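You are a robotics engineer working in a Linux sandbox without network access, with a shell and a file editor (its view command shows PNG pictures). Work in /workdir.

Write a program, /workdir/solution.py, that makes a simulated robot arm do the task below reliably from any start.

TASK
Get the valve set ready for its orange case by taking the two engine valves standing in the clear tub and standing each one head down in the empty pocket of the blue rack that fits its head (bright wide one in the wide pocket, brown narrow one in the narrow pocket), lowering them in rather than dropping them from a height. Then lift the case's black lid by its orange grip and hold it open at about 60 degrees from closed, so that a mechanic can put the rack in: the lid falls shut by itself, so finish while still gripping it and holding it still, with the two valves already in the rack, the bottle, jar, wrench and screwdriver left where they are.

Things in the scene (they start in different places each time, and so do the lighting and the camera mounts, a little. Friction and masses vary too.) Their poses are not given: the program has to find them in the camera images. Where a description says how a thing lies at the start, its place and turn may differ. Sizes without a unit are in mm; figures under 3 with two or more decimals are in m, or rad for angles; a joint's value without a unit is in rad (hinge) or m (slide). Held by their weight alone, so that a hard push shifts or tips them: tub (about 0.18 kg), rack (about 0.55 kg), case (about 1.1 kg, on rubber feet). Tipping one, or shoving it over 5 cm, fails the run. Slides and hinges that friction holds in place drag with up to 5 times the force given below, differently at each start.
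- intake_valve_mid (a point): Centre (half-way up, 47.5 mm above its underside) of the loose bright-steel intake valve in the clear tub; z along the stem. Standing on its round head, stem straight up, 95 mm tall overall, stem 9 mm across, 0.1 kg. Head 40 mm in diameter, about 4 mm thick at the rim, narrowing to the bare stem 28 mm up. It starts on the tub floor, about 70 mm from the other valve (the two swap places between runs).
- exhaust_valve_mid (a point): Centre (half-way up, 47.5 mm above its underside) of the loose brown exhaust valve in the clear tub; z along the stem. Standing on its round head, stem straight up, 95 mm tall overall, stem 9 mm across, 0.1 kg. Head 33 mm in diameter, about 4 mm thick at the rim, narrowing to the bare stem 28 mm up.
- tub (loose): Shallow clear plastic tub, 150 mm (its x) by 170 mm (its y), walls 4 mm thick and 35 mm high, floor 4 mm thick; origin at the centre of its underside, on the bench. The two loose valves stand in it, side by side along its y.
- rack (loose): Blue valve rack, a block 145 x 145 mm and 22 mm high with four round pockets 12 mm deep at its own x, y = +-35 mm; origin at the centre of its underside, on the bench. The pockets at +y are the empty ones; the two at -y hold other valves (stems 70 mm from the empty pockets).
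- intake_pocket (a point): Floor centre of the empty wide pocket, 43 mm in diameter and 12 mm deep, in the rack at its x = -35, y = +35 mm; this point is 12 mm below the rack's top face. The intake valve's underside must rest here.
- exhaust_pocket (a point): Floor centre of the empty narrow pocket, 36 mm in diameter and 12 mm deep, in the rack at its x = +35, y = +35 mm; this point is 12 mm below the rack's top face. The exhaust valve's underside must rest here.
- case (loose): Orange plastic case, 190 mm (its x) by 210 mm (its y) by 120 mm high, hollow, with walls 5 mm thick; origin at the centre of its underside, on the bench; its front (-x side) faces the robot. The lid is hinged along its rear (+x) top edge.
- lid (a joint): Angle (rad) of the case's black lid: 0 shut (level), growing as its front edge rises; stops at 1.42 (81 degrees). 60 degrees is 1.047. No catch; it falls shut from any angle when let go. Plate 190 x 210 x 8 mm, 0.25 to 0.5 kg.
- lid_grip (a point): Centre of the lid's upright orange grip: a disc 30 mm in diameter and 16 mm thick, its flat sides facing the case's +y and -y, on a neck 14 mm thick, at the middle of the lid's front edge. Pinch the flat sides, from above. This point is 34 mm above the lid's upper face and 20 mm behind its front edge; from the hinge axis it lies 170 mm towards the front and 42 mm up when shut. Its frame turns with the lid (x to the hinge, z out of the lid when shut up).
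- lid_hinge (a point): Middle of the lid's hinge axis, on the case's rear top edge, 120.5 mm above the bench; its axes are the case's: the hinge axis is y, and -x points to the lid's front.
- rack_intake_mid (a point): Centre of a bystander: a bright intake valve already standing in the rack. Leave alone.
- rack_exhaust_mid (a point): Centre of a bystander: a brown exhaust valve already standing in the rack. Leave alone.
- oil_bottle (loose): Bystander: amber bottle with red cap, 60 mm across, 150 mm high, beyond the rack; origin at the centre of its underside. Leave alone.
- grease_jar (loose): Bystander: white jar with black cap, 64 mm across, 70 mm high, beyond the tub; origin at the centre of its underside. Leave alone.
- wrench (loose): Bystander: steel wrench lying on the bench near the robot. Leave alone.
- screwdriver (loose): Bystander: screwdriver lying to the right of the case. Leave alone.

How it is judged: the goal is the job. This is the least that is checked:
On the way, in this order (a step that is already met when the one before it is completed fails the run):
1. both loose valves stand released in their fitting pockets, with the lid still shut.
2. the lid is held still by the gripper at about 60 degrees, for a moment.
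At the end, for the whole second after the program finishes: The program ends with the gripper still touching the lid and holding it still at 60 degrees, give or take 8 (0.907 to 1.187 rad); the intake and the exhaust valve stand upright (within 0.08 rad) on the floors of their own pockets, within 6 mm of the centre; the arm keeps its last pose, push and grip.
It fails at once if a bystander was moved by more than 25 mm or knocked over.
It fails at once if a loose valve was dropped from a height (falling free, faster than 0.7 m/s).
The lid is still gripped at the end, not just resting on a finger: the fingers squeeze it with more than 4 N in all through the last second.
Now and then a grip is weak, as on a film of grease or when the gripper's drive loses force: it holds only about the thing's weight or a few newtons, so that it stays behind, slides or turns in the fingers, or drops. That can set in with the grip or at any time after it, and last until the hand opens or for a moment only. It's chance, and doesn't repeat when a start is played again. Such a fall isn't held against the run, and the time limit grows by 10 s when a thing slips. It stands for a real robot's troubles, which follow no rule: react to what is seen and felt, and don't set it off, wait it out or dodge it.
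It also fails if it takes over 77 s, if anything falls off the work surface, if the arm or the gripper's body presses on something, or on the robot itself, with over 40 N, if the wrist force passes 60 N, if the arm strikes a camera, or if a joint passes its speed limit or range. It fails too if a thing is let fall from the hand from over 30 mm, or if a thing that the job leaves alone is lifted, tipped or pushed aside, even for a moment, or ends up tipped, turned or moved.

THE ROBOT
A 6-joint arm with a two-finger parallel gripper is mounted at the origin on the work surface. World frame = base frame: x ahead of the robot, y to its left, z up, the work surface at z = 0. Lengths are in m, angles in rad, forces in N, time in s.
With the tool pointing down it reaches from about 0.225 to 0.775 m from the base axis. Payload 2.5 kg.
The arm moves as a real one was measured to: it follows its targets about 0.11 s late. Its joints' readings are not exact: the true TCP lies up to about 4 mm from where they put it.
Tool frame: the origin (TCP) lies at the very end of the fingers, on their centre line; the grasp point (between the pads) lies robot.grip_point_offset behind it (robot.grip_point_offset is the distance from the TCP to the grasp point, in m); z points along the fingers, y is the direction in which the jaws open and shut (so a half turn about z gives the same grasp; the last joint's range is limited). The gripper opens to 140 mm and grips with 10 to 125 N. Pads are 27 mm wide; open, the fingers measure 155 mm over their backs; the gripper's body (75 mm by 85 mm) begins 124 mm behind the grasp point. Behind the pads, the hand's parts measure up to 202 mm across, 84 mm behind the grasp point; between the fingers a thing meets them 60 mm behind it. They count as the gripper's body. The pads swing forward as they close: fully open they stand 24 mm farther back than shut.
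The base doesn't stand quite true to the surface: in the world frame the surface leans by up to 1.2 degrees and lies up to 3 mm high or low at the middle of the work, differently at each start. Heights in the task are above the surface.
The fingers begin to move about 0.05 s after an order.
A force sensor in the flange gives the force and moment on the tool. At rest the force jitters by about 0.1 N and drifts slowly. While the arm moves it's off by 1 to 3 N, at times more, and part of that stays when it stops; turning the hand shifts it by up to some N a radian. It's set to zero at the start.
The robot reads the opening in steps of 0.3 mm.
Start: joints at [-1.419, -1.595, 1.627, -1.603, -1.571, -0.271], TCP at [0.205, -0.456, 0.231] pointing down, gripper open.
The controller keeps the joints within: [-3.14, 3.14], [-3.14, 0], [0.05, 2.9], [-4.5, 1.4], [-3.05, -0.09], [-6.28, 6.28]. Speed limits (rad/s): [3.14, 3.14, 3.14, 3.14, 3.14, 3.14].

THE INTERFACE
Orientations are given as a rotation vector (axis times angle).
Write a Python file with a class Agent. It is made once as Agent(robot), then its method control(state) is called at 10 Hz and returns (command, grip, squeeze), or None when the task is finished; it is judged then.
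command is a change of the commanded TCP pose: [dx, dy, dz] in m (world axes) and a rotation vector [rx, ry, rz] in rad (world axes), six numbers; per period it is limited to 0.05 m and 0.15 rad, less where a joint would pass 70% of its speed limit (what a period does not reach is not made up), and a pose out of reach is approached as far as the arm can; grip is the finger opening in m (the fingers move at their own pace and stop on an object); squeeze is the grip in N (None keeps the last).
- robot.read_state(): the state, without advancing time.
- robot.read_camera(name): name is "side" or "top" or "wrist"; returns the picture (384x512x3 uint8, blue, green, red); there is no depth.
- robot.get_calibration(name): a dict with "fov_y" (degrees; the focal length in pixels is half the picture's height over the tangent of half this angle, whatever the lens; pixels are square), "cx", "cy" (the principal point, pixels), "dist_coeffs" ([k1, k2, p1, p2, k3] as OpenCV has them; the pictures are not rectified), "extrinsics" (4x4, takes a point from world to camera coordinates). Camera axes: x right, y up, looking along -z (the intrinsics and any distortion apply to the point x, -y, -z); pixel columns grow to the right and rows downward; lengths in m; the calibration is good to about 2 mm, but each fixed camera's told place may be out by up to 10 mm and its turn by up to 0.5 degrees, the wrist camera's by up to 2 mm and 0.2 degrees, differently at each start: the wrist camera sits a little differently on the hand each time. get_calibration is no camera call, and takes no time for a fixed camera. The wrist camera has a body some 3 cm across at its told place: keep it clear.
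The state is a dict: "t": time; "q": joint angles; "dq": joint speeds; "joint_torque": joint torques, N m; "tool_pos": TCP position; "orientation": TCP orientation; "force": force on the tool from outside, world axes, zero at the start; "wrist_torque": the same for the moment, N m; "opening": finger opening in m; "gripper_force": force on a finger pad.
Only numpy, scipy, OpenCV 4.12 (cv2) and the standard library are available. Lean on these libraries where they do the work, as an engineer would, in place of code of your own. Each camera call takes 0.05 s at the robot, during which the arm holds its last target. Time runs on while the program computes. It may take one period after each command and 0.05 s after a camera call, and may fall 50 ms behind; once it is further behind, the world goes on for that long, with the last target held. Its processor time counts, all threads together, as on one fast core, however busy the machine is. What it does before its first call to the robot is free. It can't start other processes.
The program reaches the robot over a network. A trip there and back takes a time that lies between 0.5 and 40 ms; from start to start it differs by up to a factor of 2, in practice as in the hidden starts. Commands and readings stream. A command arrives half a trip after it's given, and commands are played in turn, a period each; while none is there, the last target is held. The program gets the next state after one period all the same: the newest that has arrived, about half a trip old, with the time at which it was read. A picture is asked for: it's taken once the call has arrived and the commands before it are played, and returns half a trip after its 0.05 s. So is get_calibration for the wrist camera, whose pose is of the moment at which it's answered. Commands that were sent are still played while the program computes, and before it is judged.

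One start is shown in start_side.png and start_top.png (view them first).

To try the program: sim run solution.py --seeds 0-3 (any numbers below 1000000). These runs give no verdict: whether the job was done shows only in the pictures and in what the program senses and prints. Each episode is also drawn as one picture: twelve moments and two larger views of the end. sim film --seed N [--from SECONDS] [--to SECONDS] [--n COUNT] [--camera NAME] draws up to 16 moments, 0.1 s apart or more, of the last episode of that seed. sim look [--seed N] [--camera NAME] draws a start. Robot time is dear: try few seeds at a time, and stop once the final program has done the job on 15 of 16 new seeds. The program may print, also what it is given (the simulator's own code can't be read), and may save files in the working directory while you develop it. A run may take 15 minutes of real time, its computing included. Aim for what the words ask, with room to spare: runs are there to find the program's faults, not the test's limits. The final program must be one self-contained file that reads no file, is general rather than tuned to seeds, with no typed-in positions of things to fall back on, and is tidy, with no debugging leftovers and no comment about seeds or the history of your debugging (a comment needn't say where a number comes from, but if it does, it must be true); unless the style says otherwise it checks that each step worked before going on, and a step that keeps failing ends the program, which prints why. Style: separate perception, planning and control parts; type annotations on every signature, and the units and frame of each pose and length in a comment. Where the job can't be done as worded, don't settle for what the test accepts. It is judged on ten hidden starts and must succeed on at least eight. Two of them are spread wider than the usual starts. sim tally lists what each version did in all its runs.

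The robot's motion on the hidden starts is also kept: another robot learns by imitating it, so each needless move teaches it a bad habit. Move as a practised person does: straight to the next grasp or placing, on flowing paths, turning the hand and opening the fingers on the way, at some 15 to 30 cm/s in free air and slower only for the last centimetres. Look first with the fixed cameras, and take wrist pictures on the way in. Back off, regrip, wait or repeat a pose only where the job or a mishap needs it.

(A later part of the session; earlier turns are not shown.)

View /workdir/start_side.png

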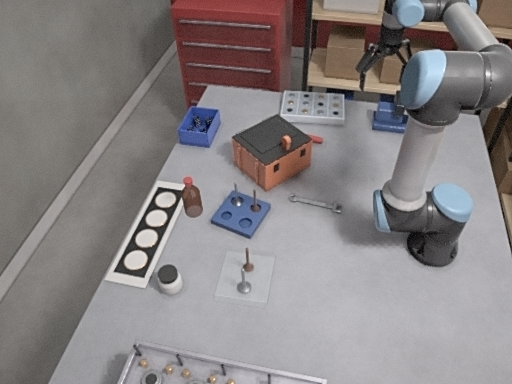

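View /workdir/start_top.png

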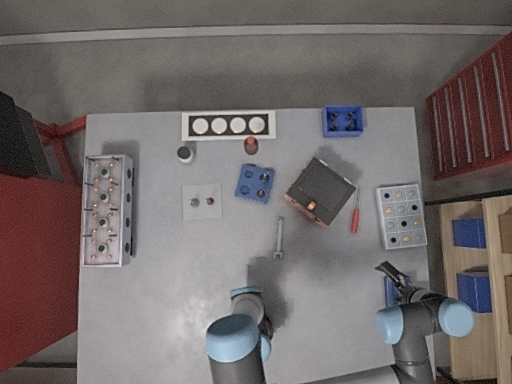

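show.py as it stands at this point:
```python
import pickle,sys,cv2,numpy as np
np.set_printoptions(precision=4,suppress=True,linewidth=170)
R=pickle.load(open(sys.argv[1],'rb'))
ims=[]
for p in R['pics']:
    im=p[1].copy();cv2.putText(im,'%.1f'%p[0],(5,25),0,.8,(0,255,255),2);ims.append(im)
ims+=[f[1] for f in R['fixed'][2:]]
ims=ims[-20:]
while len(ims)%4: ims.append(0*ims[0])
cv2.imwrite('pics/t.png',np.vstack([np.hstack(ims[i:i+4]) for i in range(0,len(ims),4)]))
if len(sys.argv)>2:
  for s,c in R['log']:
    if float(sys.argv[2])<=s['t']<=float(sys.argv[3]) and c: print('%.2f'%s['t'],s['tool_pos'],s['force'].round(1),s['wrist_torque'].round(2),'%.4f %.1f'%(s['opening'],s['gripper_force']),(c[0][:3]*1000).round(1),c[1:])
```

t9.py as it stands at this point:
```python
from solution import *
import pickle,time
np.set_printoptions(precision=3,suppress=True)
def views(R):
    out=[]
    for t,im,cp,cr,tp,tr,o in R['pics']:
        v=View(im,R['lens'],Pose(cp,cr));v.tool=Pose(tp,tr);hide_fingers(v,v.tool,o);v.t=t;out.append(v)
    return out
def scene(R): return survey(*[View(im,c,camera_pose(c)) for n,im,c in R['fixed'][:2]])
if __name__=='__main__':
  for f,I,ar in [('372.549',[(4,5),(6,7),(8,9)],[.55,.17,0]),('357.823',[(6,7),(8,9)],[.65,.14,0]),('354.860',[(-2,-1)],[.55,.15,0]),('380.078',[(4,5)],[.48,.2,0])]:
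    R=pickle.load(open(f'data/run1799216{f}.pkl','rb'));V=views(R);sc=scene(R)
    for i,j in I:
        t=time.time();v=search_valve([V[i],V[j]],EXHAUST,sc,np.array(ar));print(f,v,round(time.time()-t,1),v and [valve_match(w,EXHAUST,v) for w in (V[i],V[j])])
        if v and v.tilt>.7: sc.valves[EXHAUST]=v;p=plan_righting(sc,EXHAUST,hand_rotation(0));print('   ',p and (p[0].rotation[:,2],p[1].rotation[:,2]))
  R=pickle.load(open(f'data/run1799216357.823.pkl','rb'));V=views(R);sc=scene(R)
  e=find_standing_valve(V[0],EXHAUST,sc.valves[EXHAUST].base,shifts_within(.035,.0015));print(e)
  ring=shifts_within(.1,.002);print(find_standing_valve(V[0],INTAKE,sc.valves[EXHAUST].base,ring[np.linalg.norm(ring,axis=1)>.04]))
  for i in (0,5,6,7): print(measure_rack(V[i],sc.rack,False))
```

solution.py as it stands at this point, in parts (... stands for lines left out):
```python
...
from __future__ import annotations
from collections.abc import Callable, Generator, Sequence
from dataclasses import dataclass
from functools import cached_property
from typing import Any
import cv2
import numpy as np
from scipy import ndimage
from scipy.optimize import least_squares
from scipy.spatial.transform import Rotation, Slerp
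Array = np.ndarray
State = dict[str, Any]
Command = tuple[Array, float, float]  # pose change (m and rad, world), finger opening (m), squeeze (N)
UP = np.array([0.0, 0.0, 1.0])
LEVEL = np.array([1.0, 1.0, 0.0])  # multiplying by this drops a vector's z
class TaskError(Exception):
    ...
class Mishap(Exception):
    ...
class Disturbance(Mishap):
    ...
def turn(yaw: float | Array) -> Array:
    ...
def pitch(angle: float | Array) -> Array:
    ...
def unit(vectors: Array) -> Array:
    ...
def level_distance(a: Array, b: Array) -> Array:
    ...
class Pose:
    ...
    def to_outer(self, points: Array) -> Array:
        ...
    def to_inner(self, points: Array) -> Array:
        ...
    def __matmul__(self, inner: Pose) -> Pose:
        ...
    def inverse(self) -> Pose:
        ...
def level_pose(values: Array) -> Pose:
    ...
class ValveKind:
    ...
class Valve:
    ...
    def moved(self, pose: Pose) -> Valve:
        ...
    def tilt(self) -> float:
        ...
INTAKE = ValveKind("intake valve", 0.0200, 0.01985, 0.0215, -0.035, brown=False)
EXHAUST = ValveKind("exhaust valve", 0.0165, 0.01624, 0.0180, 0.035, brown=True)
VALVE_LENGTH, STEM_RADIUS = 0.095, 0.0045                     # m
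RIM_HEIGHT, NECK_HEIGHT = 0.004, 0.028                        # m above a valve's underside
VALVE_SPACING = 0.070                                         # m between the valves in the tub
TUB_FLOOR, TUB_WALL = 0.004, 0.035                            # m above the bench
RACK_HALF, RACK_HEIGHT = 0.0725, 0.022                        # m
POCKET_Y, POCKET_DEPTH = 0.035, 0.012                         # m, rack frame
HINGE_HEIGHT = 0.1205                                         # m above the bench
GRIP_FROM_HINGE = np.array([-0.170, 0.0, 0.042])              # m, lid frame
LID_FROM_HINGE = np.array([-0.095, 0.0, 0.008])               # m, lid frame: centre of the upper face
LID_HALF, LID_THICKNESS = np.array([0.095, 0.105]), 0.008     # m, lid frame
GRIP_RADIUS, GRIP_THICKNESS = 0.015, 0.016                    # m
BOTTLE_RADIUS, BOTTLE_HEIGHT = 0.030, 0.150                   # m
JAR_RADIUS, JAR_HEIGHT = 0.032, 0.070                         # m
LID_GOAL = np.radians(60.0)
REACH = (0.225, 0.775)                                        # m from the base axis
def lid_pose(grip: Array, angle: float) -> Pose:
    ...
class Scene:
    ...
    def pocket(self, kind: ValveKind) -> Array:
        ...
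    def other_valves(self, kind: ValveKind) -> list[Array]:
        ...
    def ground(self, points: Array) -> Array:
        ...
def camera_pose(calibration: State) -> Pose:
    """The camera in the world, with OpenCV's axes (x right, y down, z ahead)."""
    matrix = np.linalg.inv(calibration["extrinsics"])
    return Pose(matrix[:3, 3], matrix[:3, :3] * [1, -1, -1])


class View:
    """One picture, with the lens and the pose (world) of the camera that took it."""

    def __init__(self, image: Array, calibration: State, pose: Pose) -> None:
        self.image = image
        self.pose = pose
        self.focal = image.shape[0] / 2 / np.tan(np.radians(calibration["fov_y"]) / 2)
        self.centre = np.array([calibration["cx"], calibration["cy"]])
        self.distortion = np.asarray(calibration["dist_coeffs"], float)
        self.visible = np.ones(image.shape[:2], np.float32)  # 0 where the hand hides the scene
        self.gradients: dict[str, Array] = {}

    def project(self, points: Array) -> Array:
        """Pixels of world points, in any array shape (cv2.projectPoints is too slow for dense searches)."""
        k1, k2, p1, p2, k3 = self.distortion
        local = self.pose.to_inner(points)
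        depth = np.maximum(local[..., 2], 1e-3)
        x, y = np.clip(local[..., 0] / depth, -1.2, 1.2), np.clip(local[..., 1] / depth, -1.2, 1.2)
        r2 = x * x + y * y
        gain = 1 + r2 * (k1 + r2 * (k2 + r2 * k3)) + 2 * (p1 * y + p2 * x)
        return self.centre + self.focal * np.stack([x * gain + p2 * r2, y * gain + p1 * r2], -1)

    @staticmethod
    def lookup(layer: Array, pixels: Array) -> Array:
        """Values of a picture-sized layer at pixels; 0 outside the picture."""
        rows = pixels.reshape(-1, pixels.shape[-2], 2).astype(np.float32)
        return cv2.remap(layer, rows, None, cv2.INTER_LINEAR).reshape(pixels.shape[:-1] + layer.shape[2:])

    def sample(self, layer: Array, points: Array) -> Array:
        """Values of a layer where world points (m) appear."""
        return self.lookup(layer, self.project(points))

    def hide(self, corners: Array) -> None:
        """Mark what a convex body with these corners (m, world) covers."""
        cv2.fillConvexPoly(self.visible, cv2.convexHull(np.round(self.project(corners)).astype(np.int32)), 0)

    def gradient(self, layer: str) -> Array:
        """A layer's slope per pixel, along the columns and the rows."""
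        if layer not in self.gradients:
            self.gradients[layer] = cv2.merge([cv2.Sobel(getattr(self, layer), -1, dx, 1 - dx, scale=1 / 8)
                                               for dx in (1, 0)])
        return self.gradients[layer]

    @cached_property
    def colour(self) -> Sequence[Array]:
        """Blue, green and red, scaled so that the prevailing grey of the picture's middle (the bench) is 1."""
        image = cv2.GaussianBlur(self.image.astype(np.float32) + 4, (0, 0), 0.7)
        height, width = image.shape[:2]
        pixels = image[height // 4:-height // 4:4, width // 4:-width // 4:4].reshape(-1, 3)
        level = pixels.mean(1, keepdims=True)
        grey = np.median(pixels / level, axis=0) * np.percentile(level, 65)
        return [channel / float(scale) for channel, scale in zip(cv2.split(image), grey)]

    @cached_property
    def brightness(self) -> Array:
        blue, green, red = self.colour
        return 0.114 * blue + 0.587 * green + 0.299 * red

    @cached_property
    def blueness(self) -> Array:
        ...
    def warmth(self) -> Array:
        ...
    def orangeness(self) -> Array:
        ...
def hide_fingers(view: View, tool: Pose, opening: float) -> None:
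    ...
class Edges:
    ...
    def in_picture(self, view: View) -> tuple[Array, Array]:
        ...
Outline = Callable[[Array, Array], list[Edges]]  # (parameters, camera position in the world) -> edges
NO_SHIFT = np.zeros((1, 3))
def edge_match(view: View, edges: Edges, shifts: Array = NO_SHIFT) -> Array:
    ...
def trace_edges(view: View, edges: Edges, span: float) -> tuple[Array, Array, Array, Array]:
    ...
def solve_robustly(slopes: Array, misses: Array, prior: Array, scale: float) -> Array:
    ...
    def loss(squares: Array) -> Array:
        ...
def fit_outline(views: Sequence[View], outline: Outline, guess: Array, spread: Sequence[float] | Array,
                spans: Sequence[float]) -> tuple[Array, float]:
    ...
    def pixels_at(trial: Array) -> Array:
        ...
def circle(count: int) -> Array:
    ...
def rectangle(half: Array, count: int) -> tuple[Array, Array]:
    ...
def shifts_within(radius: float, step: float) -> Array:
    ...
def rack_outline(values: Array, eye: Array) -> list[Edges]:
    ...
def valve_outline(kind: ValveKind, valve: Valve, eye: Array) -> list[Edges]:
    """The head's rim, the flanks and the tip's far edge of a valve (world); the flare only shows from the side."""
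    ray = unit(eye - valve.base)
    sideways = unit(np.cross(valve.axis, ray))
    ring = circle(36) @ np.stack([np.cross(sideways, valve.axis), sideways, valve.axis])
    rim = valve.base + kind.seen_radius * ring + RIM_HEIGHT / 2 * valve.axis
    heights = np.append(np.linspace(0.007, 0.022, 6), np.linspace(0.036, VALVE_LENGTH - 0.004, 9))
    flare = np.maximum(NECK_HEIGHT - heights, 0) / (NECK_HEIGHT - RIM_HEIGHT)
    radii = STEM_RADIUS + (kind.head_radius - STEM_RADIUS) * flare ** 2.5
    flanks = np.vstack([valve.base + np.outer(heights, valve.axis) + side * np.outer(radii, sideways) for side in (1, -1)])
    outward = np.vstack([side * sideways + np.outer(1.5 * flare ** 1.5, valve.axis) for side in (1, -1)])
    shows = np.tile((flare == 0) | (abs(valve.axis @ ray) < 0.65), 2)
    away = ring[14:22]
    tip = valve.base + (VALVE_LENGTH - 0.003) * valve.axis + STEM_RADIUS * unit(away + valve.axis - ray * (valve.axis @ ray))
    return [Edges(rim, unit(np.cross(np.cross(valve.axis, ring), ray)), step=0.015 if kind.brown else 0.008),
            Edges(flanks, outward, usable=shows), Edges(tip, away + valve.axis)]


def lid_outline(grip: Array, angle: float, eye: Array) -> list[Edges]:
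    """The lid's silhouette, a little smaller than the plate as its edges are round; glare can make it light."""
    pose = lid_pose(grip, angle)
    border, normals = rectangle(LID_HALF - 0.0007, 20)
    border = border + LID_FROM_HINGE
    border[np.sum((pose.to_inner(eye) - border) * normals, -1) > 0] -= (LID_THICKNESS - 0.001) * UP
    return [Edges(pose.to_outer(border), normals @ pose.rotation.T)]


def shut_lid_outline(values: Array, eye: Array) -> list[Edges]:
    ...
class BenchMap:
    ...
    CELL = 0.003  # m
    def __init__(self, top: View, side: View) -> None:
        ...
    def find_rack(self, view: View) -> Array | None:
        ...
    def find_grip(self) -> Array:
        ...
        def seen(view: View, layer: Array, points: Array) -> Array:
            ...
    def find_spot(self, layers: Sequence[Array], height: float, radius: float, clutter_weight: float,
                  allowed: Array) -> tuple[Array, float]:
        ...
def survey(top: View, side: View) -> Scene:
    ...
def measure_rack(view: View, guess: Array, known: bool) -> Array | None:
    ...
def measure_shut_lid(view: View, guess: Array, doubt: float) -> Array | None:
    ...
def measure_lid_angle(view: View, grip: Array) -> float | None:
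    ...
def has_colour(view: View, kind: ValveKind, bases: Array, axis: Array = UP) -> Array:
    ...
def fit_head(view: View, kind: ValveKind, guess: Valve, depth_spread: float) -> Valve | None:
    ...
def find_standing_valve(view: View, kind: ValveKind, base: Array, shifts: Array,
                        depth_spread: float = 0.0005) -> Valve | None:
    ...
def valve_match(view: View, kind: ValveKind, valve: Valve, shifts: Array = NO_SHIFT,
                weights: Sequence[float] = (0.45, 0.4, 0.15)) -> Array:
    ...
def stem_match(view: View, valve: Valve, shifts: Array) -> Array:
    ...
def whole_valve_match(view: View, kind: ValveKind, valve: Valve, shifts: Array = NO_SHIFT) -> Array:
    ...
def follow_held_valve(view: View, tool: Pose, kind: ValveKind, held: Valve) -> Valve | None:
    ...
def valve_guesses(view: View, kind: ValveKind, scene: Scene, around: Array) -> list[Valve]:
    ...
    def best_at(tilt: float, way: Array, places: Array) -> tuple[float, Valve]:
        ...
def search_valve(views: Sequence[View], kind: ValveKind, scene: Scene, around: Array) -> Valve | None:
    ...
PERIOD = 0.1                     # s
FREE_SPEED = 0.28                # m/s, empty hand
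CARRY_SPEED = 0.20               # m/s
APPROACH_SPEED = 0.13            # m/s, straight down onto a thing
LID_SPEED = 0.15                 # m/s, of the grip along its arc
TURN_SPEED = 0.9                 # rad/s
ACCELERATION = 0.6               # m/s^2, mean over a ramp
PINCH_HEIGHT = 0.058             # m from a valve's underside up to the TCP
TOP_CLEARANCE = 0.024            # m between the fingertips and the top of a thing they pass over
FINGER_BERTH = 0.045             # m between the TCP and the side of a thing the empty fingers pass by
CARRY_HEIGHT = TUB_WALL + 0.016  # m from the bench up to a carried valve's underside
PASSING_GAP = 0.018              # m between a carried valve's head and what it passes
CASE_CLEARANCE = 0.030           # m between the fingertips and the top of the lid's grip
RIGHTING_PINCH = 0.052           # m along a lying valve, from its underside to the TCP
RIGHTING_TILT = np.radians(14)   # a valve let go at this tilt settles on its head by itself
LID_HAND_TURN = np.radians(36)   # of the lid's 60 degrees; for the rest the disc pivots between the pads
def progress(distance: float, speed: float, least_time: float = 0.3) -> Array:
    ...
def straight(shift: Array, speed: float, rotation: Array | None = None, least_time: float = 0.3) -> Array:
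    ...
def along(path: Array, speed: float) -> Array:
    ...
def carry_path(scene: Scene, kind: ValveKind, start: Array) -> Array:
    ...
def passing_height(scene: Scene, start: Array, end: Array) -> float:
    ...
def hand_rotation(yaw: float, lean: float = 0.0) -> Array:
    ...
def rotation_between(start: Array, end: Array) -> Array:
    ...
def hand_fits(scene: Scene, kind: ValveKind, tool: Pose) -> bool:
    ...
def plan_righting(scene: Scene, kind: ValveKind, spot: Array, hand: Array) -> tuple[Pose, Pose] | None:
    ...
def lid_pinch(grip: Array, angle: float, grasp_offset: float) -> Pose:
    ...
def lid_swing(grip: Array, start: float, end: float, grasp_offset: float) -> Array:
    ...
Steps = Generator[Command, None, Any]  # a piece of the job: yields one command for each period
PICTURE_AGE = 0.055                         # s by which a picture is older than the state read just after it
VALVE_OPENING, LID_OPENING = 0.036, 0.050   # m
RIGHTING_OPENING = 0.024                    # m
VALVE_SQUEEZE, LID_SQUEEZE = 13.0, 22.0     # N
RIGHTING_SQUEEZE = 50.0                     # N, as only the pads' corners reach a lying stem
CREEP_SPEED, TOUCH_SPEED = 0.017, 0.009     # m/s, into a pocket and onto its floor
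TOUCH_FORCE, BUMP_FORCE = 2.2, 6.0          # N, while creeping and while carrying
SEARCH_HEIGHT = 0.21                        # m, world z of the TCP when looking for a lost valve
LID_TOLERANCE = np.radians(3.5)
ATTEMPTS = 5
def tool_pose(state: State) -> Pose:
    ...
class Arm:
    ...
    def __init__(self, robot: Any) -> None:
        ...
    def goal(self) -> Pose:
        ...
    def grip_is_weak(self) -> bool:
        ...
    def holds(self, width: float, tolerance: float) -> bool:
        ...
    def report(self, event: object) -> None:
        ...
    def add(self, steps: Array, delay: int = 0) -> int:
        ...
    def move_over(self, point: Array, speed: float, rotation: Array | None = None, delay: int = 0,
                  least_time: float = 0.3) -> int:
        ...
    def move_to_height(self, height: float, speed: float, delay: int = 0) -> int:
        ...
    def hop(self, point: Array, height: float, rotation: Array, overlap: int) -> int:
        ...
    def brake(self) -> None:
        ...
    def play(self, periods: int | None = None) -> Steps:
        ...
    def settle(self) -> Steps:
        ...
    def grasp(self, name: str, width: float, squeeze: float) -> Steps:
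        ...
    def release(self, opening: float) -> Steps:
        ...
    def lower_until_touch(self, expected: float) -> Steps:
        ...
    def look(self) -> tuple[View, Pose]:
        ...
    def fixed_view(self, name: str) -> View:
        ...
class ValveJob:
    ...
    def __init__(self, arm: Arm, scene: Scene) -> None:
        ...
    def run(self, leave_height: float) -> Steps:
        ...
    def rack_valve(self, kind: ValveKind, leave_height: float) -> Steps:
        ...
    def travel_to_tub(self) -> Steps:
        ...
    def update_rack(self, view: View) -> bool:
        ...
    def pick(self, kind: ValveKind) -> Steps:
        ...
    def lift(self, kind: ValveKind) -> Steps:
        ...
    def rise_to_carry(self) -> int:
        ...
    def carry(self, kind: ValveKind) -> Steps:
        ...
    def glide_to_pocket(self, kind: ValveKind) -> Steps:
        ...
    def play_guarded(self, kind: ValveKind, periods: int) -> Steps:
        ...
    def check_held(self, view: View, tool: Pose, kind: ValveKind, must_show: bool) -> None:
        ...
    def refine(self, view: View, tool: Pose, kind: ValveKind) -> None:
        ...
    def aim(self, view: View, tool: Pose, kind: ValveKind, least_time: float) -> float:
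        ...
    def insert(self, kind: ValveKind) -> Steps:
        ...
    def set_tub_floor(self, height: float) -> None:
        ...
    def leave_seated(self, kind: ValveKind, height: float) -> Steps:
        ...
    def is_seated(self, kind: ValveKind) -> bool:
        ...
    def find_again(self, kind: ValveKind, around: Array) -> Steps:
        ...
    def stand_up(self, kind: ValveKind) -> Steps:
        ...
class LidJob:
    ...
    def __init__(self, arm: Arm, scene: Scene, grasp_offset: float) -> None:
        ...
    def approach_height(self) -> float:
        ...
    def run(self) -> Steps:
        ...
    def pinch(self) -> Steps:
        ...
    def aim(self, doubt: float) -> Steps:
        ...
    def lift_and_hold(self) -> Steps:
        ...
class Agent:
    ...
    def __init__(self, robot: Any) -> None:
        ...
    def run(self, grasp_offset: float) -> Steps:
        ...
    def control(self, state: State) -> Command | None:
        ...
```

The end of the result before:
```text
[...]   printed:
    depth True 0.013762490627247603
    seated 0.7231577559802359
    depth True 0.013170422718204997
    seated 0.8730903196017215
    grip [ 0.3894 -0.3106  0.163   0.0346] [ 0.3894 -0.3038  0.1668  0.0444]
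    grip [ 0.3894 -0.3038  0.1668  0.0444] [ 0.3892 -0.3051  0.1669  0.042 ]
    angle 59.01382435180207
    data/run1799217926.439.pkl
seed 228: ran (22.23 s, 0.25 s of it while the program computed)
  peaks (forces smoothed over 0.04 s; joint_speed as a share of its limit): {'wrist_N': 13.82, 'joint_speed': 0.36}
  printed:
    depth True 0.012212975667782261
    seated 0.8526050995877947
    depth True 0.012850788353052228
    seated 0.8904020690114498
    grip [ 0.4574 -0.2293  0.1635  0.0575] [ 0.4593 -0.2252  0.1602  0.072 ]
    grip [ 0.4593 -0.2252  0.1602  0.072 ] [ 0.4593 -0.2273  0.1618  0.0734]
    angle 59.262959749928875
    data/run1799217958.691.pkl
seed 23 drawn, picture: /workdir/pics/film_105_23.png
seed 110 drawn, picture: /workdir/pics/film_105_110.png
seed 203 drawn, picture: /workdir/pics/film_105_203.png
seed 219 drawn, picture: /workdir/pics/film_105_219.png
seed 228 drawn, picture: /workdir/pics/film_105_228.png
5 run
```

```bash
cd /workdir && python3 show.py data/run1799217955.622.pkl 4 12 | head -100
```

View /workdir/pics/t.png

View /workdir/pics/film_105_203.png

```text
4.03 [0.3928 0.217  0.1233] [ 1.4 -0.7  0.9] [-0.    0.04 -0.02] 0.0359 0.0 [  0.4   0.1 -15.4] (0.036, 13.0)
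4.13 [0.3932 0.2171 0.1131] [1.  0.2 1. ] [ 0.01  0.05 -0.02] 0.0359 0.0 [  0.1   0.  -13.3] (0.036, 13.0)
4.23 [0.3933 0.2171 0.0989] [ 1.2 -0.4  0.4] [ 0.01  0.06 -0.02] 0.0359 0.0 [  0.    0.  -12.6] (0.036, 13.0)
4.33 [0.3934 0.2171 0.0851] [ 1.2 -0.1 -0.3] [ 0.    0.03 -0.02] 0.0359 0.0 [ 0.   0.  -9.5] (0.036, 13.0)
4.43 [0.3934 0.2171 0.0724] [ 2.1 -1.6 -0.6] [ 0.01  0.07 -0.03] 0.0359 0.0 [ 0.   0.  -1.5] (0.036, 13.0)
4.53 [0.3932 0.217  0.0625] [ 1.9 -1.2 -0.9] [ 0.01  0.08 -0.04] 0.0359 0.0 [0. 0. 0.] (0.0, 13.0)
4.63 [0.3932 0.217  0.0587] [ 1.2 -0.3 -1.2] [-0.01  0.06 -0.03] 0.0319 0.0 [0. 0. 0.] (0.0, 13.0)
4.73 [0.3933 0.2171 0.0579] [ 1.2  2.5 -0.8] [ 0.43  0.11 -0.03] 0.0081 16.0 [0. 0. 0.] (0.0, 13.0)
4.83 [0.3934 0.2171 0.0578] [ 1.2 -0.6  0.9] [-0.08  0.18 -0.03] 0.0081 15.2 [0.  0.  1.2] (0.0, 13.0)
4.93 [0.3933 0.2171 0.0579] [ 1.3 -0.5 -1.1] [-0.01  0.07 -0.02] 0.0081 15.1 [0.  0.  8.4] (0.0, 13.0)
5.03 [0.3931 0.217  0.0592] [ 1.9 -0.7 -3.2] [-0.04  0.07 -0.04] 0.0081 15.1 [ 0.   0.  13.9] (0.0, 13.0)
5.13 [0.3931 0.217  0.0658] [ 0.9 -1.3 -2.2] [ 0.01  0.06 -0.03] 0.0081 15.1 [ 0.   0.  13.9] (0.0, 13.0)
5.23 [0.3932 0.2171 0.0778] [ 1.5 -0.9 -2.1] [-0.03  0.03 -0.02] 0.0081 15.1 [ 0.7 -0.6  8.4] (0.0, 13.0)
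5.42 [0.3935 0.2171 0.095 ] [ 1.8 -0.1 -1.5] [-0.01  0.11 -0.03] 0.0081 15.1 [ 5.7 -4.9  1.2] (0.0, 13.0)
5.52 [0.3943 0.2163 0.1011] [ 1.1  0.2 -1.2] [ 0.07  0.16 -0.03] 0.0081 15.1 [ 11.7 -10.3   0. ] (0.0, 13.0)
5.62 [0.3991 0.2123 0.1041] [ 0.6  0.8 -1.8] [ 0.1   0.24 -0.04] 0.0081 15.1 [ 14.2 -12.8   0. ] (0.0, 13.0)
5.72 [0.409  0.2036 0.1047] [ 1.6 -0.6 -0.2] [ 0.09  0.15 -0.02] 0.0081 15.1 [ 14.2 -12.9   0. ] (0.0, 13.0)
5.82 [0.4221 0.1918 0.1048] [ 1.2 -0.9 -0.6] [ 0.02  0.08 -0.03] 0.0081 15.1 [ 14.2 -12.8   0. ] (0.0, 13.0)
5.92 [0.4362 0.1791 0.1048] [ 1.9 -1.  -0.6] [-0.    0.06 -0.04] 0.0081 15.1 [ 14.3 -12.7   0. ] (0.0, 13.0)
6.02 [0.4504 0.1663 0.1048] [-0.1  0.6 -1. ] [-0.01  0.06 -0.02] 0.0081 15.1 [ 14.5 -12.5   0. ] (0.0, 13.0)
6.12 [0.4647 0.1536 0.1048] [ 1.4  0.8 -1.4] [-0.02  0.05 -0.03] 0.0081 15.1 [ 14.8 -12.1   0. ] (0.0, 13.0)
6.22 [0.4792 0.1411 0.1048] [ 0.7 -0.3 -0.8] [-0.02  0.05 -0.02] 0.0081 15.1 [ 15.2 -11.6   0. ] (0.0, 13.0)
6.32 [0.4939 0.1289 0.1048] [-0.1 -0.4 -0.8] [ 0.01  0.05 -0.02] 0.0081 15.1 [ 15.6 -11.    0. ] (0.0, 13.0)
6.42 [0.509  0.1171 0.1048] [ 1.4 -1.  -1.8] [-0.03  0.09 -0.03] 0.0081 15.1 [ 16.1 -10.3   0. ] (0.0, 13.0)
6.52 [0.5246 0.106  0.1048] [ 1.2 -1.8 -1.2] [-0.03  0.06 -0.02] 0.0081 15.1 [16.7 -9.4  0. ] (0.0, 13.0)
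6.62 [0.5406 0.0955 0.1048] [ 1.1 -0.5 -0.9] [-0.03  0.07 -0.02] 0.0081 15.1 [17.2 -8.3  0. ] (0.0, 13.0)
6.72 [0.5571 0.0859 0.1048] [ 1.6 -1.5 -1.2] [-0.04  0.08 -0.03] 0.0081 15.1 [17.8 -7.1  0. ] (0.0, 13.0)
6.82 [0.5742 0.0772 0.1049] [ 1.2 -0.8 -1.8] [-0.01  0.06 -0.02] 0.0081 15.1 [18.2 -5.8  0. ] (0.0, 13.0)
7.00 [0.5966 0.0676 0.1046] [-2.   0.8 -1.5] [ 0.08  0.33 -0.01] 0.0081 15.1 [ 7.4 -1.8  3. ] (0.0, 13.0)
7.10 [0.6097 0.0635 0.1051] [ 3.2 -0.9 -2. ] [-0.06 -0.13 -0.02] 0.0081 15.1 [ 1.9 -0.4  3. ] (0.0, 13.0)
7.20 [0.6192 0.0607 0.1069] [ 2.6 -1.7 -1.6] [-0.06 -0.11 -0.03] 0.0081 15.1 [0. 0. 0.] (0.0, 13.0)
7.30 [0.6229 0.0598 0.1096] [ 2.1 -1.4 -1.7] [-0.02 -0.01 -0.02] 0.0081 15.1 [0. 0. 0.] (0.0, 13.0)
7.40 [0.6238 0.0596 0.1105] [ 1.1 -0.3 -1.9] [-0.02  0.03 -0.03] 0.0081 15.1 [ 0.   0.  -1.7] (0.0, 13.0)
7.58 [0.6239 0.0596 0.1106] [ 1.1 -0.7 -1.8] [-0.02  0.05 -0.03] 0.0081 15.1 [ 0.   0.  -1.7] (0.0, 13.0)
7.68 [0.6239 0.0596 0.1094] [ 1.  -0.3 -1.1] [-0.02  0.05 -0.02] 0.0081 15.1 [ 0.   0.  -1.7] (0.0, 13.0)
7.78 [0.6239 0.0596 0.1077] [ 0.8 -0.5 -1.8] [-0.01  0.04 -0.02] 0.0081 15.1 [ 0.   0.  -1.7] (0.0, 13.0)
7.88 [0.6239 0.0596 0.106 ] [ 0.9 -0.7 -1.1] [-0.    0.03 -0.02] 0.0081 15.1 [ 0.   0.  -1.7] (0.0, 13.0)
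7.98 [0.6239 0.0596 0.1043] [ 1.5 -0.5 -1.8] [ 0.01  0.05 -0.02] 0.0081 15.1 [ 0.   0.  -1.7] (0.0, 13.0)
8.08 [0.6239 0.0596 0.1026] [ 1.5 -1.2 -1.9] [ 0.01  0.06 -0.03] 0.0081 15.1 [ 0.   0.  -1.7] (0.0, 13.0)
8.18 [0.6239 0.0596 0.1009] [ 1.7 -1.5 -1.5] [ 0.01  0.06 -0.04] 0.0081 15.1 [ 0.   0.  -1.7] (0.0, 13.0)
8.28 [0.6239 0.0596 0.0992] [ 1.  -0.4 -1.4] [ 0.01  0.04 -0.02] 0.0081 15.1 [ 0.   0.  -1.7] (0.0, 13.0)
8.38 [0.6239 0.0596 0.0975] [ 1.6 -0.6 -0.8] [ 0.01  0.06 -0.03] 0.0081 15.1 [ 0.   0.  -1.7] (0.0, 13.0)
8.48 [0.6239 0.0596 0.0958] [ 1.3 -0.7 -0.6] [ 0.02  0.05 -0.02] 0.0081 15.1 [ 0.   0.  -1.7] (0.0, 13.0)
8.58 [0.6239 0.0596 0.0941] [ 1.6 -0.9 -0.3] [ 0.02  0.05 -0.02] 0.0081 15.1 [ 0.   0.  -1.7] (0.0, 13.0)
8.68 [0.6239 0.0596 0.0924] [ 1.9 -1.  -1.1] [ 0.03  0.06 -0.03] 0.0081 15.1 [ 0.   0.  -1.7] (0.0, 13.0)
8.78 [0.6239 0.0596 0.0907] [ 1.3 -1.2 -1.9] [-0.    0.05 -0.02] 0.0081 15.1 [ 0.   0.  -1.7] (0.0, 13.0)
8.88 [0.6239 0.0596 0.089 ] [ 0.7 -0.8 -1.4] [ 0.    0.04 -0.02] 0.0081 15.1 [ 0.   0.  -1.7] (0.0, 13.0)
8.98 [0.6239 0.0596 0.0873] [ 1.3 -0.5 -1. ] [ 0.    0.04 -0.02] 0.0081 15.1 [ 0.   0.  -1.7] (0.0, 13.0)
9.08 [0.6239 0.0596 0.0856] [ 1.5 -0.8 -1.1] [ 0.    0.05 -0.03] 0.0081 15.1 [ 0.   0.  -1.7] (0.0, 13.0)
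9.18 [0.6239 0.0596 0.0839] [ 1.  -1.  -1.8] [-0.01  0.05 -0.02] 0.0081 15.1 [ 0.   0.  -1.7] (0.0, 13.0)
9.28 [0.6239 0.0596 0.0822] [ 1.1 -0.4 -2.2] [-0.01  0.05 -0.02] 0.0081 15.1 [ 0.   0.  -1.7] (0.0, 13.0)
9.38 [0.6239 0.0596 0.0805] [ 1.6  0.1 -1.2] [-0.    0.07 -0.03] 0.0081 15.1 [ 0.   0.  -1.7] (0.0, 13.0)
9.48 [0.6239 0.0596 0.0788] [ 1.8 -0.4 -0.3] [ 0.    0.08 -0.03] 0.0081 15.1 [ 0.   0.  -1.7] (0.0, 13.0)
9.58 [0.6242 0.0597 0.0776] [-1.9  0.1 12.9] [ 0.32  1.1  -0.03] 0.0081 16.2 [0. 0. 1.] (0.036, 13.0)
9.68 [0.6246 0.0597 0.0771] [ 0.7 -0.9 -0.6] [ 0.02  0.01 -0.02] 0.0122 0.0 [0.  0.  0.2] (0.036, 13.0)
9.78 [0.6239 0.0596 0.076 ] [ 1.7 -1.2 -1.1] [ 0.02  0.05 -0.02] 0.0349 0.0 [0. 0. 0.] (0.036, 13.0)
9.88 [0.624  0.0596 0.0763] [ 1.6 -1.1 -0.8] [ 0.01  0.05 -0.01] 0.0359 0.0 [0. 0. 0.] (0.036, 13.0)
9.98 [0.6239 0.0596 0.0763] [ 1.4 -1.2 -0.9] [ 0.    0.05 -0.03] 0.0359 0.0 [0. 0. 0.] (0.036, 13.0)
10.08 [0.6239 0.0596 0.0763] [ 1.5 -0.9 -1.1] [-0.    0.05 -0.03] 0.0359 0.0 [0.  0.  0.7] (0.036, 13.0)
10.27 [0.6239 0.0596 0.0764] [ 1.1 -1.3 -1.1] [-0.    0.05 -0.02] 0.0359 0.0 [0.  0.  5.6] (0.036, 13.0)
10.37 [0.6238 0.0596 0.0772] [ 1.1 -1.1 -1.5] [ 0.01  0.06 -0.03] 0.0359 0.0 [ 0.   0.  13.5] (0.036, 13.0)
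10.47 [0.6237 0.0596 0.0818] [ 1.1 -0.2 -2.6] [-0.01  0.06 -0.03] 0.0359 0.0 [ 0.   0.  21.2] (0.036, 13.0)
10.57 [0.6237 0.0596 0.0932] [ 1.4 -0.3 -3.4] [-0.01  0.06 -0.02] 0.0359 0.0 [ 0.   0.  25.9] (0.036, 13.0)
10.67 [0.6239 0.0596 0.1122] [ 2.1 -0.7 -2.8] [ 0.    0.06 -0.03] 0.0359 0.0 [ 0.   0.  25.9] (0.036, 13.0)
10.77 [0.6242 0.0596 0.1364] [ 1.7  1.2 -1.3] [-0.02  0.05 -0.03] 0.0359 0.0 [ 0.   0.  21.2] (0.036, 13.0)
10.87 [0.6244 0.0596 0.1619] [ 0.7 -1.5  0.6] [-0.02  0.04 -0.03] 0.0359 0.0 [-0.6 -0.6 13.5] (0.036, 13.0)
10.97 [0.6244 0.0595 0.1841] [ 0.2 -1.1  1. ] [ 0.02  0.03 -0.02] 0.0359 0.0 [-4.6 -4.9  5.6] (0.036, 13.0)
11.07 [0.6235 0.0588 0.1995] [ 2.2 -0.   0.2] [ 0.09 -0.04 -0.02] 0.0359 0.0 [ -9.5 -10.3   0.7] (0.036, 13.0)
11.17 [0.6196 0.0547 0.2072] [1.8 0.  0.8] [ 0.11 -0.04 -0.03] 0.0359 0.0 [-11.7 -12.7   0. ] (0.036, 13.0)
11.27 [0.6115 0.0459 0.2095] [2.5 0.1 0.3] [ 0.08  0.02 -0.04] 0.0359 0.0 [ -9.5 -10.3   0. ] (0.036, 13.0)
11.37 [0.6007 0.0343 0.21  ] [ 2. -1. -1.] [-0.05  0.1  -0.03] 0.0359 0.0 [-4.6 -4.9  0. ] (0.036, 13.0)
11.47 [0.591  0.0238 0.2101] [ 0.4 -0.9 -0.8] [-0.11  0.16 -0.02] 0.0359 0.0 [-0.6 -0.6  0. ] (0.036, 13.0)
11.57 [0.5852 0.0176 0.2101] [ 1.  -0.6 -1.1] [-0.11  0.16 -0.04] 0.0359 0.0 [0. 0. 0.] (0.036, 13.0)
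11.67 [0.5833 0.0155 0.2101] [ 1.  -0.3 -0.5] [-0.04  0.1  -0.03] 0.0359 0.0 [0. 0. 0.] (0.036, 13.0)
11.77 [0.5829 0.0151 0.2101] [ 1.2 -0.1 -0.7] [-0.02  0.07 -0.03] 0.0359 0.0 [0. 0. 0.] (0.036, 13.0)
11.87 [0.5829 0.0151 0.21  ] [ 1.2 -0.1 -0.6] [-0.02  0.06 -0.03] 0.0359 0.0 [-0.4  0.4  0. ] (0.036, 13.0)
```

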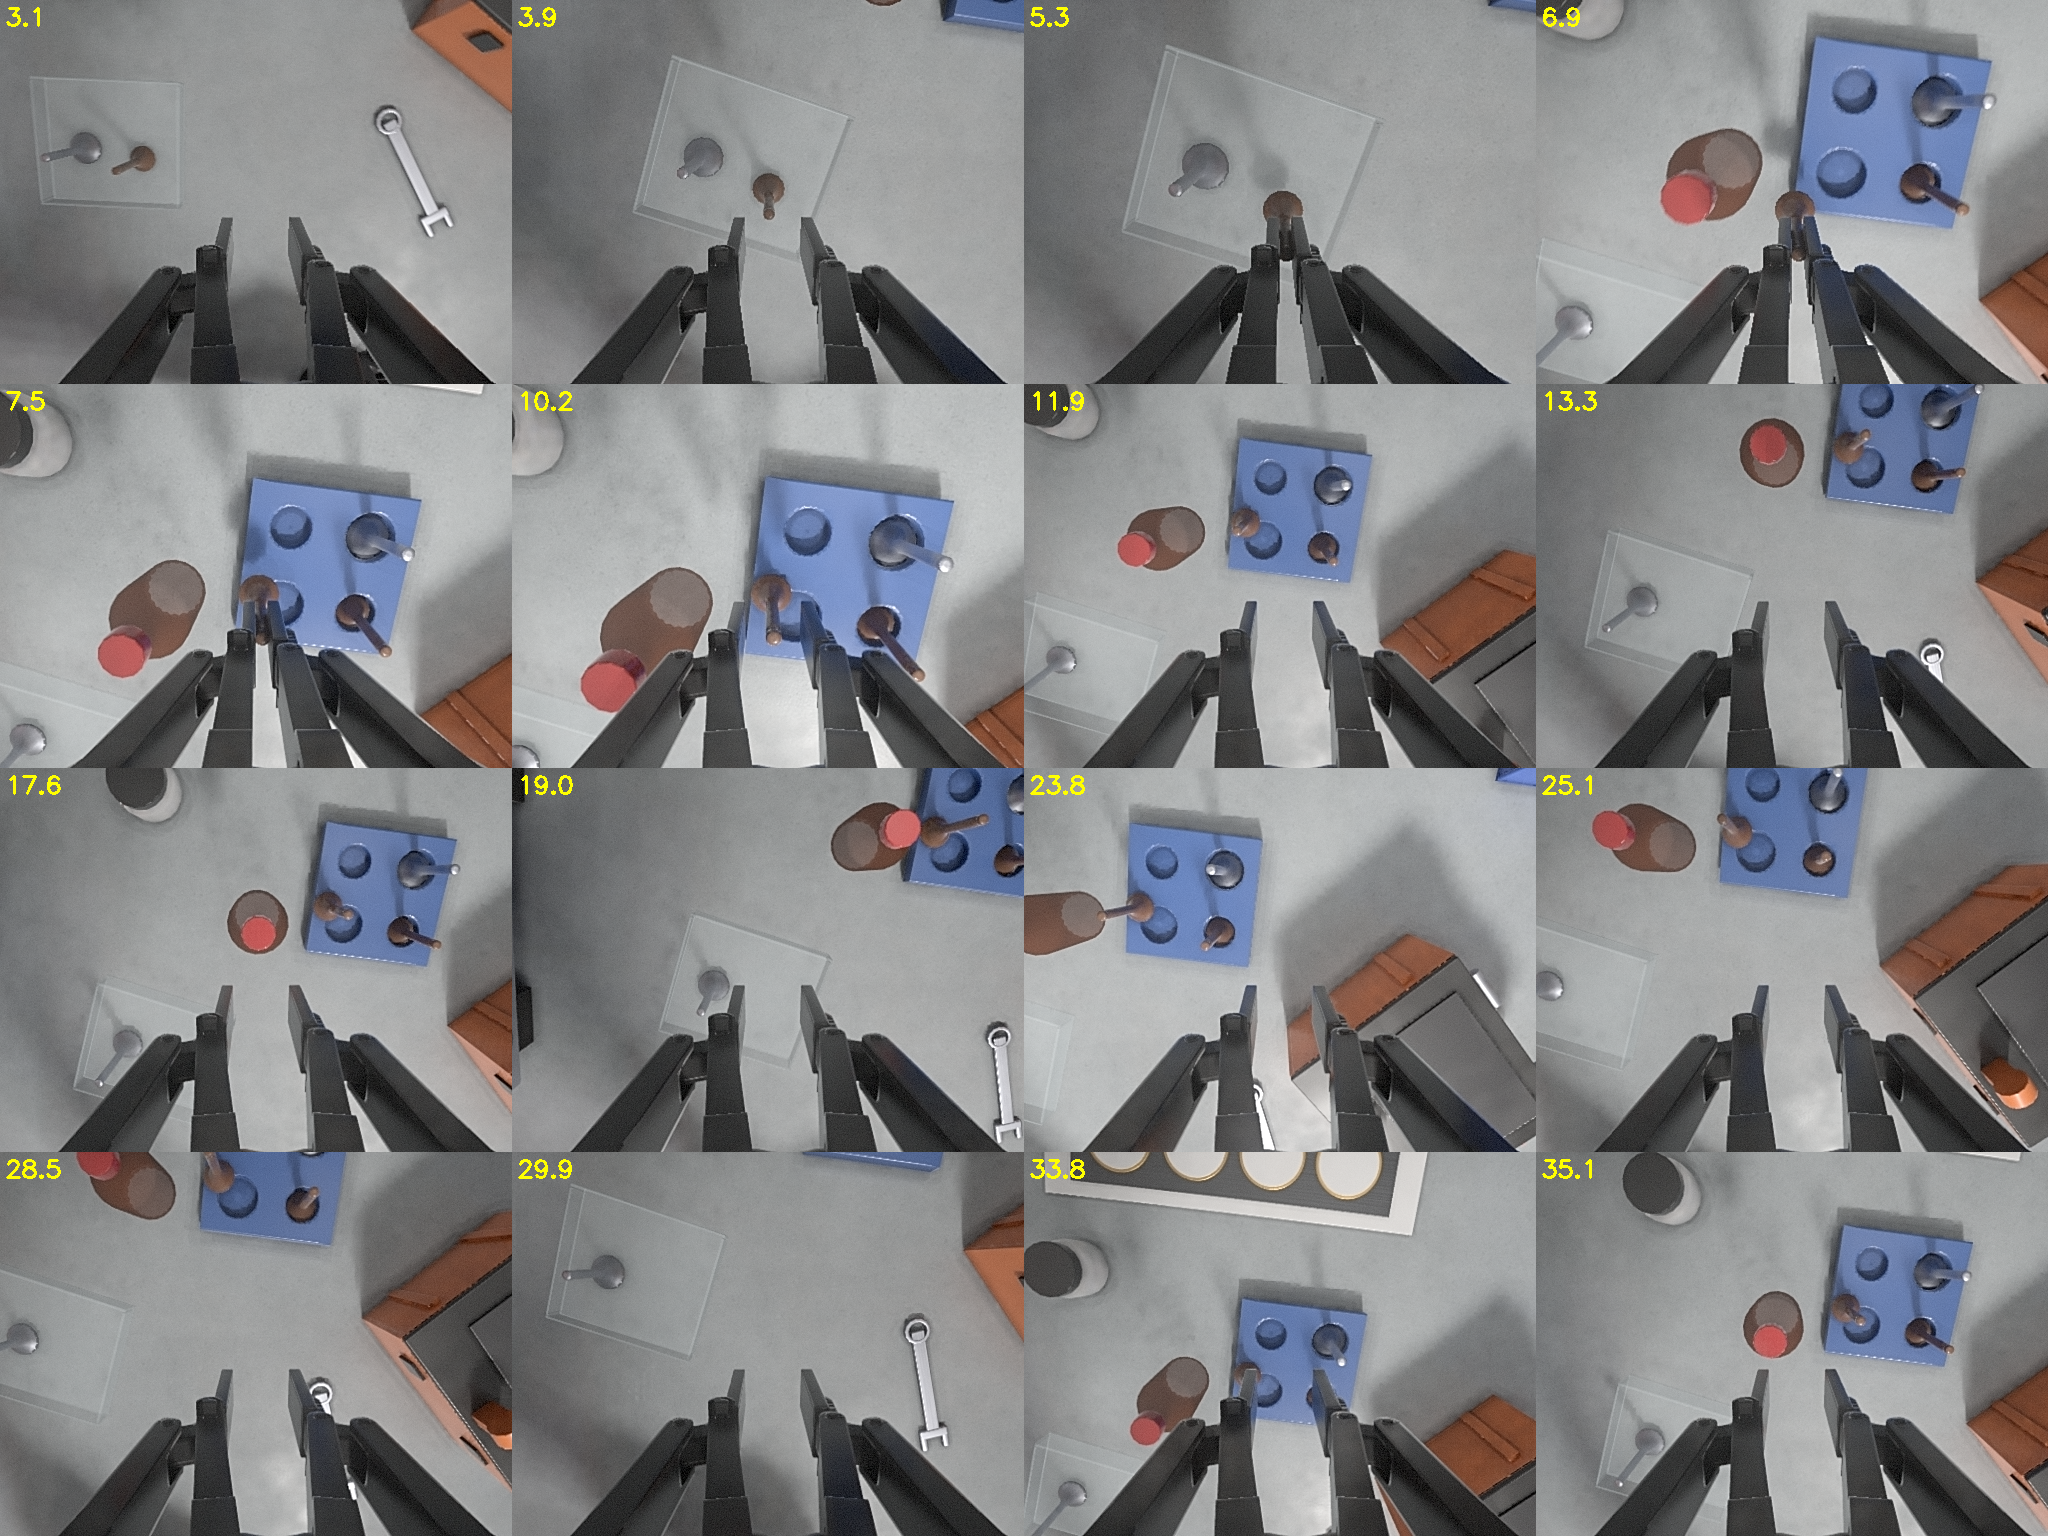

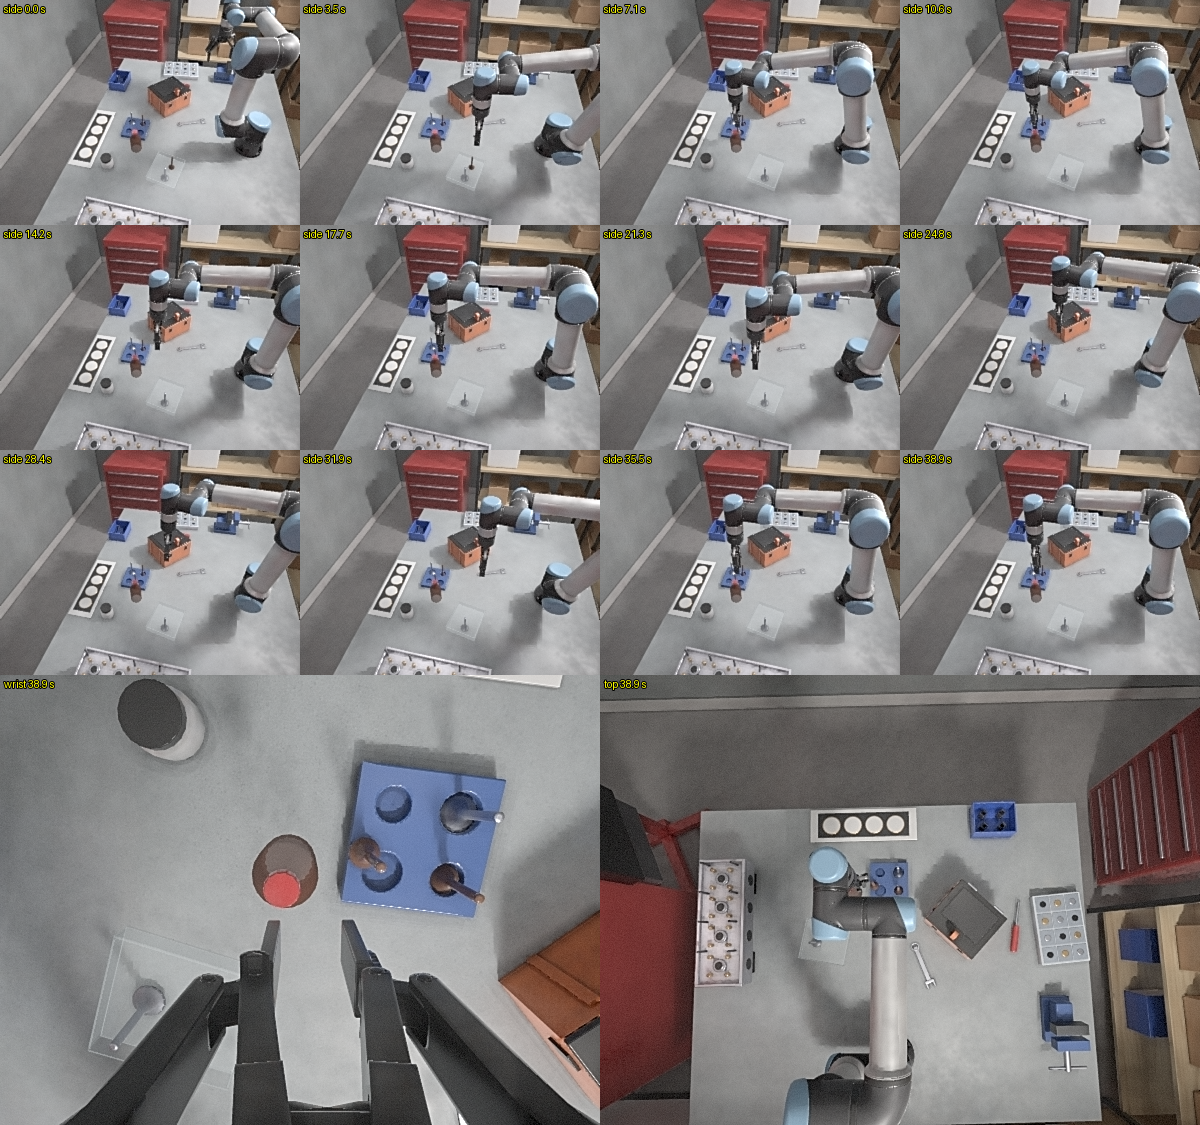

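```bash
cd /workdir && cat t13.py t14.py
```

```text
from t9 import *
import glob,solution
np.set_printoptions(precision=2,suppress=True,linewidth=200)
# every in-hand picture of the recorded runs
n=0;out=[]
for f in sorted(glob.glob('data/run*.pkl')):
    R=pickle.load(open(f,'rb'));V=views(R);held=None;res=[]
    for v,p in zip(V,R['pics']):
        if not .006<p[6]<.0095: held=None;continue
        if held is None:
            h=Valve(np.array([.0005,0,.058]),-UP);kind=EXHAUST if has_colour(v,EXHAUST,h.moved(v.tool).base[None])[0] else INTAKE
            s=fit_head(v,kind,h.moved(v.tool),.003 if kind.brown else .0005);held=s.moved(v.tool.inverse()) if s else h
        r=follow_held_valve(v,v.tool,kind,held);n+=1
        res.append('.' if r is held else 'N%.1f'%v.t if r is None else 's%.0f@%.1f'%((r.base[2]-held.base[2])*1e3,v.t))
    print(f[-11:-4],' '.join(res))
R=pickle.load(open('data/run1799217093.317.pkl','rb'));sc=scene(R);print(sc)
spot=views(R)[8].tool.position*LEVEL
sc.valves={INTAKE:Valve(np.array([0.5019,0.2297,0.0174]),np.array([0.9084,-0.3187,0.2706])),EXHAUST:Valve(sc.pocket(EXHAUST)-.012*UP,UP)}
hf=solution.hand_fits;seen=set()
def h(s,k,t):
    r=hf(s,k,t);m=str((t.position,t.rotation[:,2],r))
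    if m not in seen: print(m);seen.add(m)
    return r
solution.hand_fits=h
print(plan_righting(sc,INTAKE,spot,hand_rotation(0)))
from t9 import *
import glob
for f in sorted(glob.glob('data/run*.pkl'))[-16:]:
    R=pickle.load(open(f,'rb'));V=views(R);L=[x for x in R['log'] if x[1]];sc=scene(R)
    pin=[L[i+3][0]['tool_pos'] for i in range(1,len(L)-3) if L[i][1][1]==0 and L[i-1][1][1]>0][:2]
    rel=[L[i][0] for i in range(1,len(L)-1) if L[i][1][1]==0 and L[i+1][1][1]>0][:2]
    rk=measure_rack(V[4],sc.rack,False)
    if rk is None: continue
    o=[]
    for p,r,kind,I in zip(pin,rel,(EXHAUST,INTAKE),((2,3),(7,8))):
        true=r['tool_pos'][2]-(rk[2]-.012)
        e=[fit_head(V[i],kind,Valve(np.array([.0005,0,.058]),-UP).moved(V[i].tool),.03) for i in I]
        o+=[p[2]*1e3,(p[2]-true)*1e3,true*1e3]+[(V[i].tool.to_inner(x.base)[2]-true)*1e3 if x else np.nan for i,x in zip(I,e)]
    print(f[-11:-4],np.round(o,1).tolist())
```

```bash
cd /workdir && cp solution.py old.py && python3 - <<'E'
s=open('solution.py').read()
def rep(a,b,n=1):
    global s
    assert s.count(a)==n,(a,s.count(a)); s=s.replace(a,b)
rep('''    @cached_property
    def blueness(self)''','''    @property
    def blue(self) -> Array:
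        return self.colour[0]

    @cached_property
    def blueness(self)''')
old=s[s.index("    flanks = np.vstack([valve.base + np.outer(heights"):s.index("def lid_outline")]
new='''    spine = valve.base + np.outer(heights, valve.axis)
    flanks = np.vstack([spine + side * np.outer(radii, sideways) for side in (1, -1)])
    outward = np.vstack([side * sideways + np.outer(1.5 * flare ** 1.5, valve.axis) for side in (1, -1)])
    shows = np.tile((flare == 0) | (abs(valve.axis @ ray) < 0.65), 2)
    away = ring[14:22] + valve.axis
    tip = valve.base + (VALVE_LENGTH - 0.003) * valve.axis + STEM_RADIUS * unit(away - ray * (valve.axis @ ray))
    layer = "blue" if kind.brown else "brightness"  # brown can be just as bright as the rack
    return [Edges(rim, unit(np.cross(np.cross(valve.axis, ring), ray)), layer, step=0.015 if kind.brown else 0.008),
            Edges(flanks, outward, layer, usable=shows), Edges(tip, away, layer)]


'''
rep(old,new)
open('solution.py','w').write(s)
E
cat > t20.py <<'E'
from t9 import *
import glob,solution as N,old as O
np.set_printoptions(precision=2,suppress=True,linewidth=200)
D=[];SC=[]
for f in sorted(glob.glob('data/run*.pkl')):
    R=pickle.load(open(f,'rb'));V=views(R);out=[]
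    for M in (O,N):
        held=None;res=[];sc=[]
        for v,p in zip(V,R['pics']):
            if not .006<p[6]<.0095: held=None;continue
            if held is None:
                h=Valve(np.array([.0005,0,.058]),-UP)
                brown=has_colour(v,EXHAUST,h.moved(v.tool).base[None])[0]
                s=M.fit_head(v,M.EXHAUST,h.moved(v.tool),.003);held=s.moved(v.tool.inverse()) if s else h
                if brown and M is N:
                    a,b=[m.fit_head(v,m.EXHAUST,h.moved(v.tool),.03) for m in (O,N)]
                    if a and b:D.append((v.tool.to_inner(b.base)-v.tool.to_inner(a.base))*1e3)
            if not brown: continue
            r=M.follow_held_valve(v,v.tool,M.EXHAUST,held)
            sc.append(M.valve_match(v,M.EXHAUST,held.moved(v.tool),weights=(1,0,0))[0])
            res.append('.' if r is held else 'N%.1f'%v.t if r is None else 's%.0f@%.1f'%((r.base[2]-held.base[2])*1e3,v.t))
        out.append(' '.join(res))
    if set(''.join(out))-set('. '): print(f[-11:-4],out,np.array(sc))
D=np.array(D);print(len(D),np.median(D,0),D.std(0))
R=pickle.load(open('data/run1799217955.622.pkl','rb'));V=views(R);sc=scene(R);sc.rack=measure_rack(V[4],sc.rack,False)
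a=np.array([.624,.06,0])
q=find_standing_valve(V[5],EXHAUST,a+sc.ground(a)*UP,shifts_within(.012,.001));print(q,valve_match(V[5],EXHAUST,q,shifts_within(.001,.001),(.3,.4,.3)).max())
for i in (6,8,10,14): print(search_valve(V[i:i+2],EXHAUST,sc,a))
E
python3 t20.py
```

```text
626.929 ['. . N7.4', '. . .'] [0.93 0.94 0.83]
706.171 ['. . . .', '. . s11@6.8 .'] [0.92 0.92 0.63 0.54]
732.053 ['. . N7.4', '. . s1@7.4'] [0.92 0.91 0.61]
254.540 ['. . .', '. . N8.0'] [0.91 0.91 0.38]
260.067 ['. . N7.6', '. . N7.6'] [0.91 0.91 0.65]
691.654 ['. . N7.6', '. . N7.6'] [0.92 0.92 0.34]
750.347 ['. . . . .', '. . . . N36.6'] [0.91 0.91 0.91 0.91 0.48]
848.046 ['. . N7.4 N7.7 N8.7 N9.2 N9.4 N10.0 N10.5 N10.6 N11.2 N11.7 N11.8 N12.4 N12.9 N42.0 N42.1 N42.9', '. . N7.4 N7.7 N8.7 N9.2 N9.4 N10.0 N10.5 N10.6 N11.2 N11.7 N11.8 N12.4 N12.9 . . N42.9'] [0.92 0.91 0.25 0.19 0.16 0.14 0.12 0.1  0.1  0.09 0.09 0.12 0.09 0.06 0.06 0.79 0.83 0.55]
130.325 ['. . N7.3 . . . . . .', '. . . . . s18@15.4 . . .'] [0.91 0.91 0.52 0.76 0.71 0.69 0.76 0.76 0.8 ]
133.368 ['. s13@6.8 N7.9 N9.0 N9.2 N9.8 N10.1 N10.5 N11.3 N11.5 N12.0 N12.5 N12.9 N13.7 N13.8 N14.4 N15.2 . . . . . . . . . . . . . . . . . . . . . . . . . .', '. s14@6.8 s14@7.9 s12@9.0 s13@9.2 N9.8 N10.1 N10.5 N11.3 N11.5 N12.0 s28@12.5 s28@12.9 s16@13.7 s22@13.8 N14.4 N15.2 N23.3 N23.4 . . . . . . . . . . . . . . . . . . . . . . . .'] [0.91 0.34 0.48 0.48 0.45 0.27 0.34 0.31 0.38 0.39 0.3  0.34 0.39 0.36 0.39 0.28 0.23 0.65 0.62 0.6  0.65 0.63 0.67 0.61 0.62 0.6  0.65 0.63 0.59 0.64 0.63 0.67 0.67 0.58 0.61 0.63 0.68 0.65 0.58
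 0.62 0.61 0.67 0.63]
329.786 ['. . N7.1', '. . s1@7.1'] [0.92 0.93 0.82]
955.622 ['. N6.9 N7.5', '. s0@6.9 s0@7.5'] [0.91 0.89 0.8 ]
65 [-0.04 -0.    0.13] [0.78 0.28 3.33]
Valve(base=array([0.63, 0.06, 0.02]), axis=array([0., 0., 1.])) 0.8291251640910178
None
Valve(base=array([0.63, 0.06, 0.01]), axis=array([-0.01,  0.07,  1.  ]))
None
None
```

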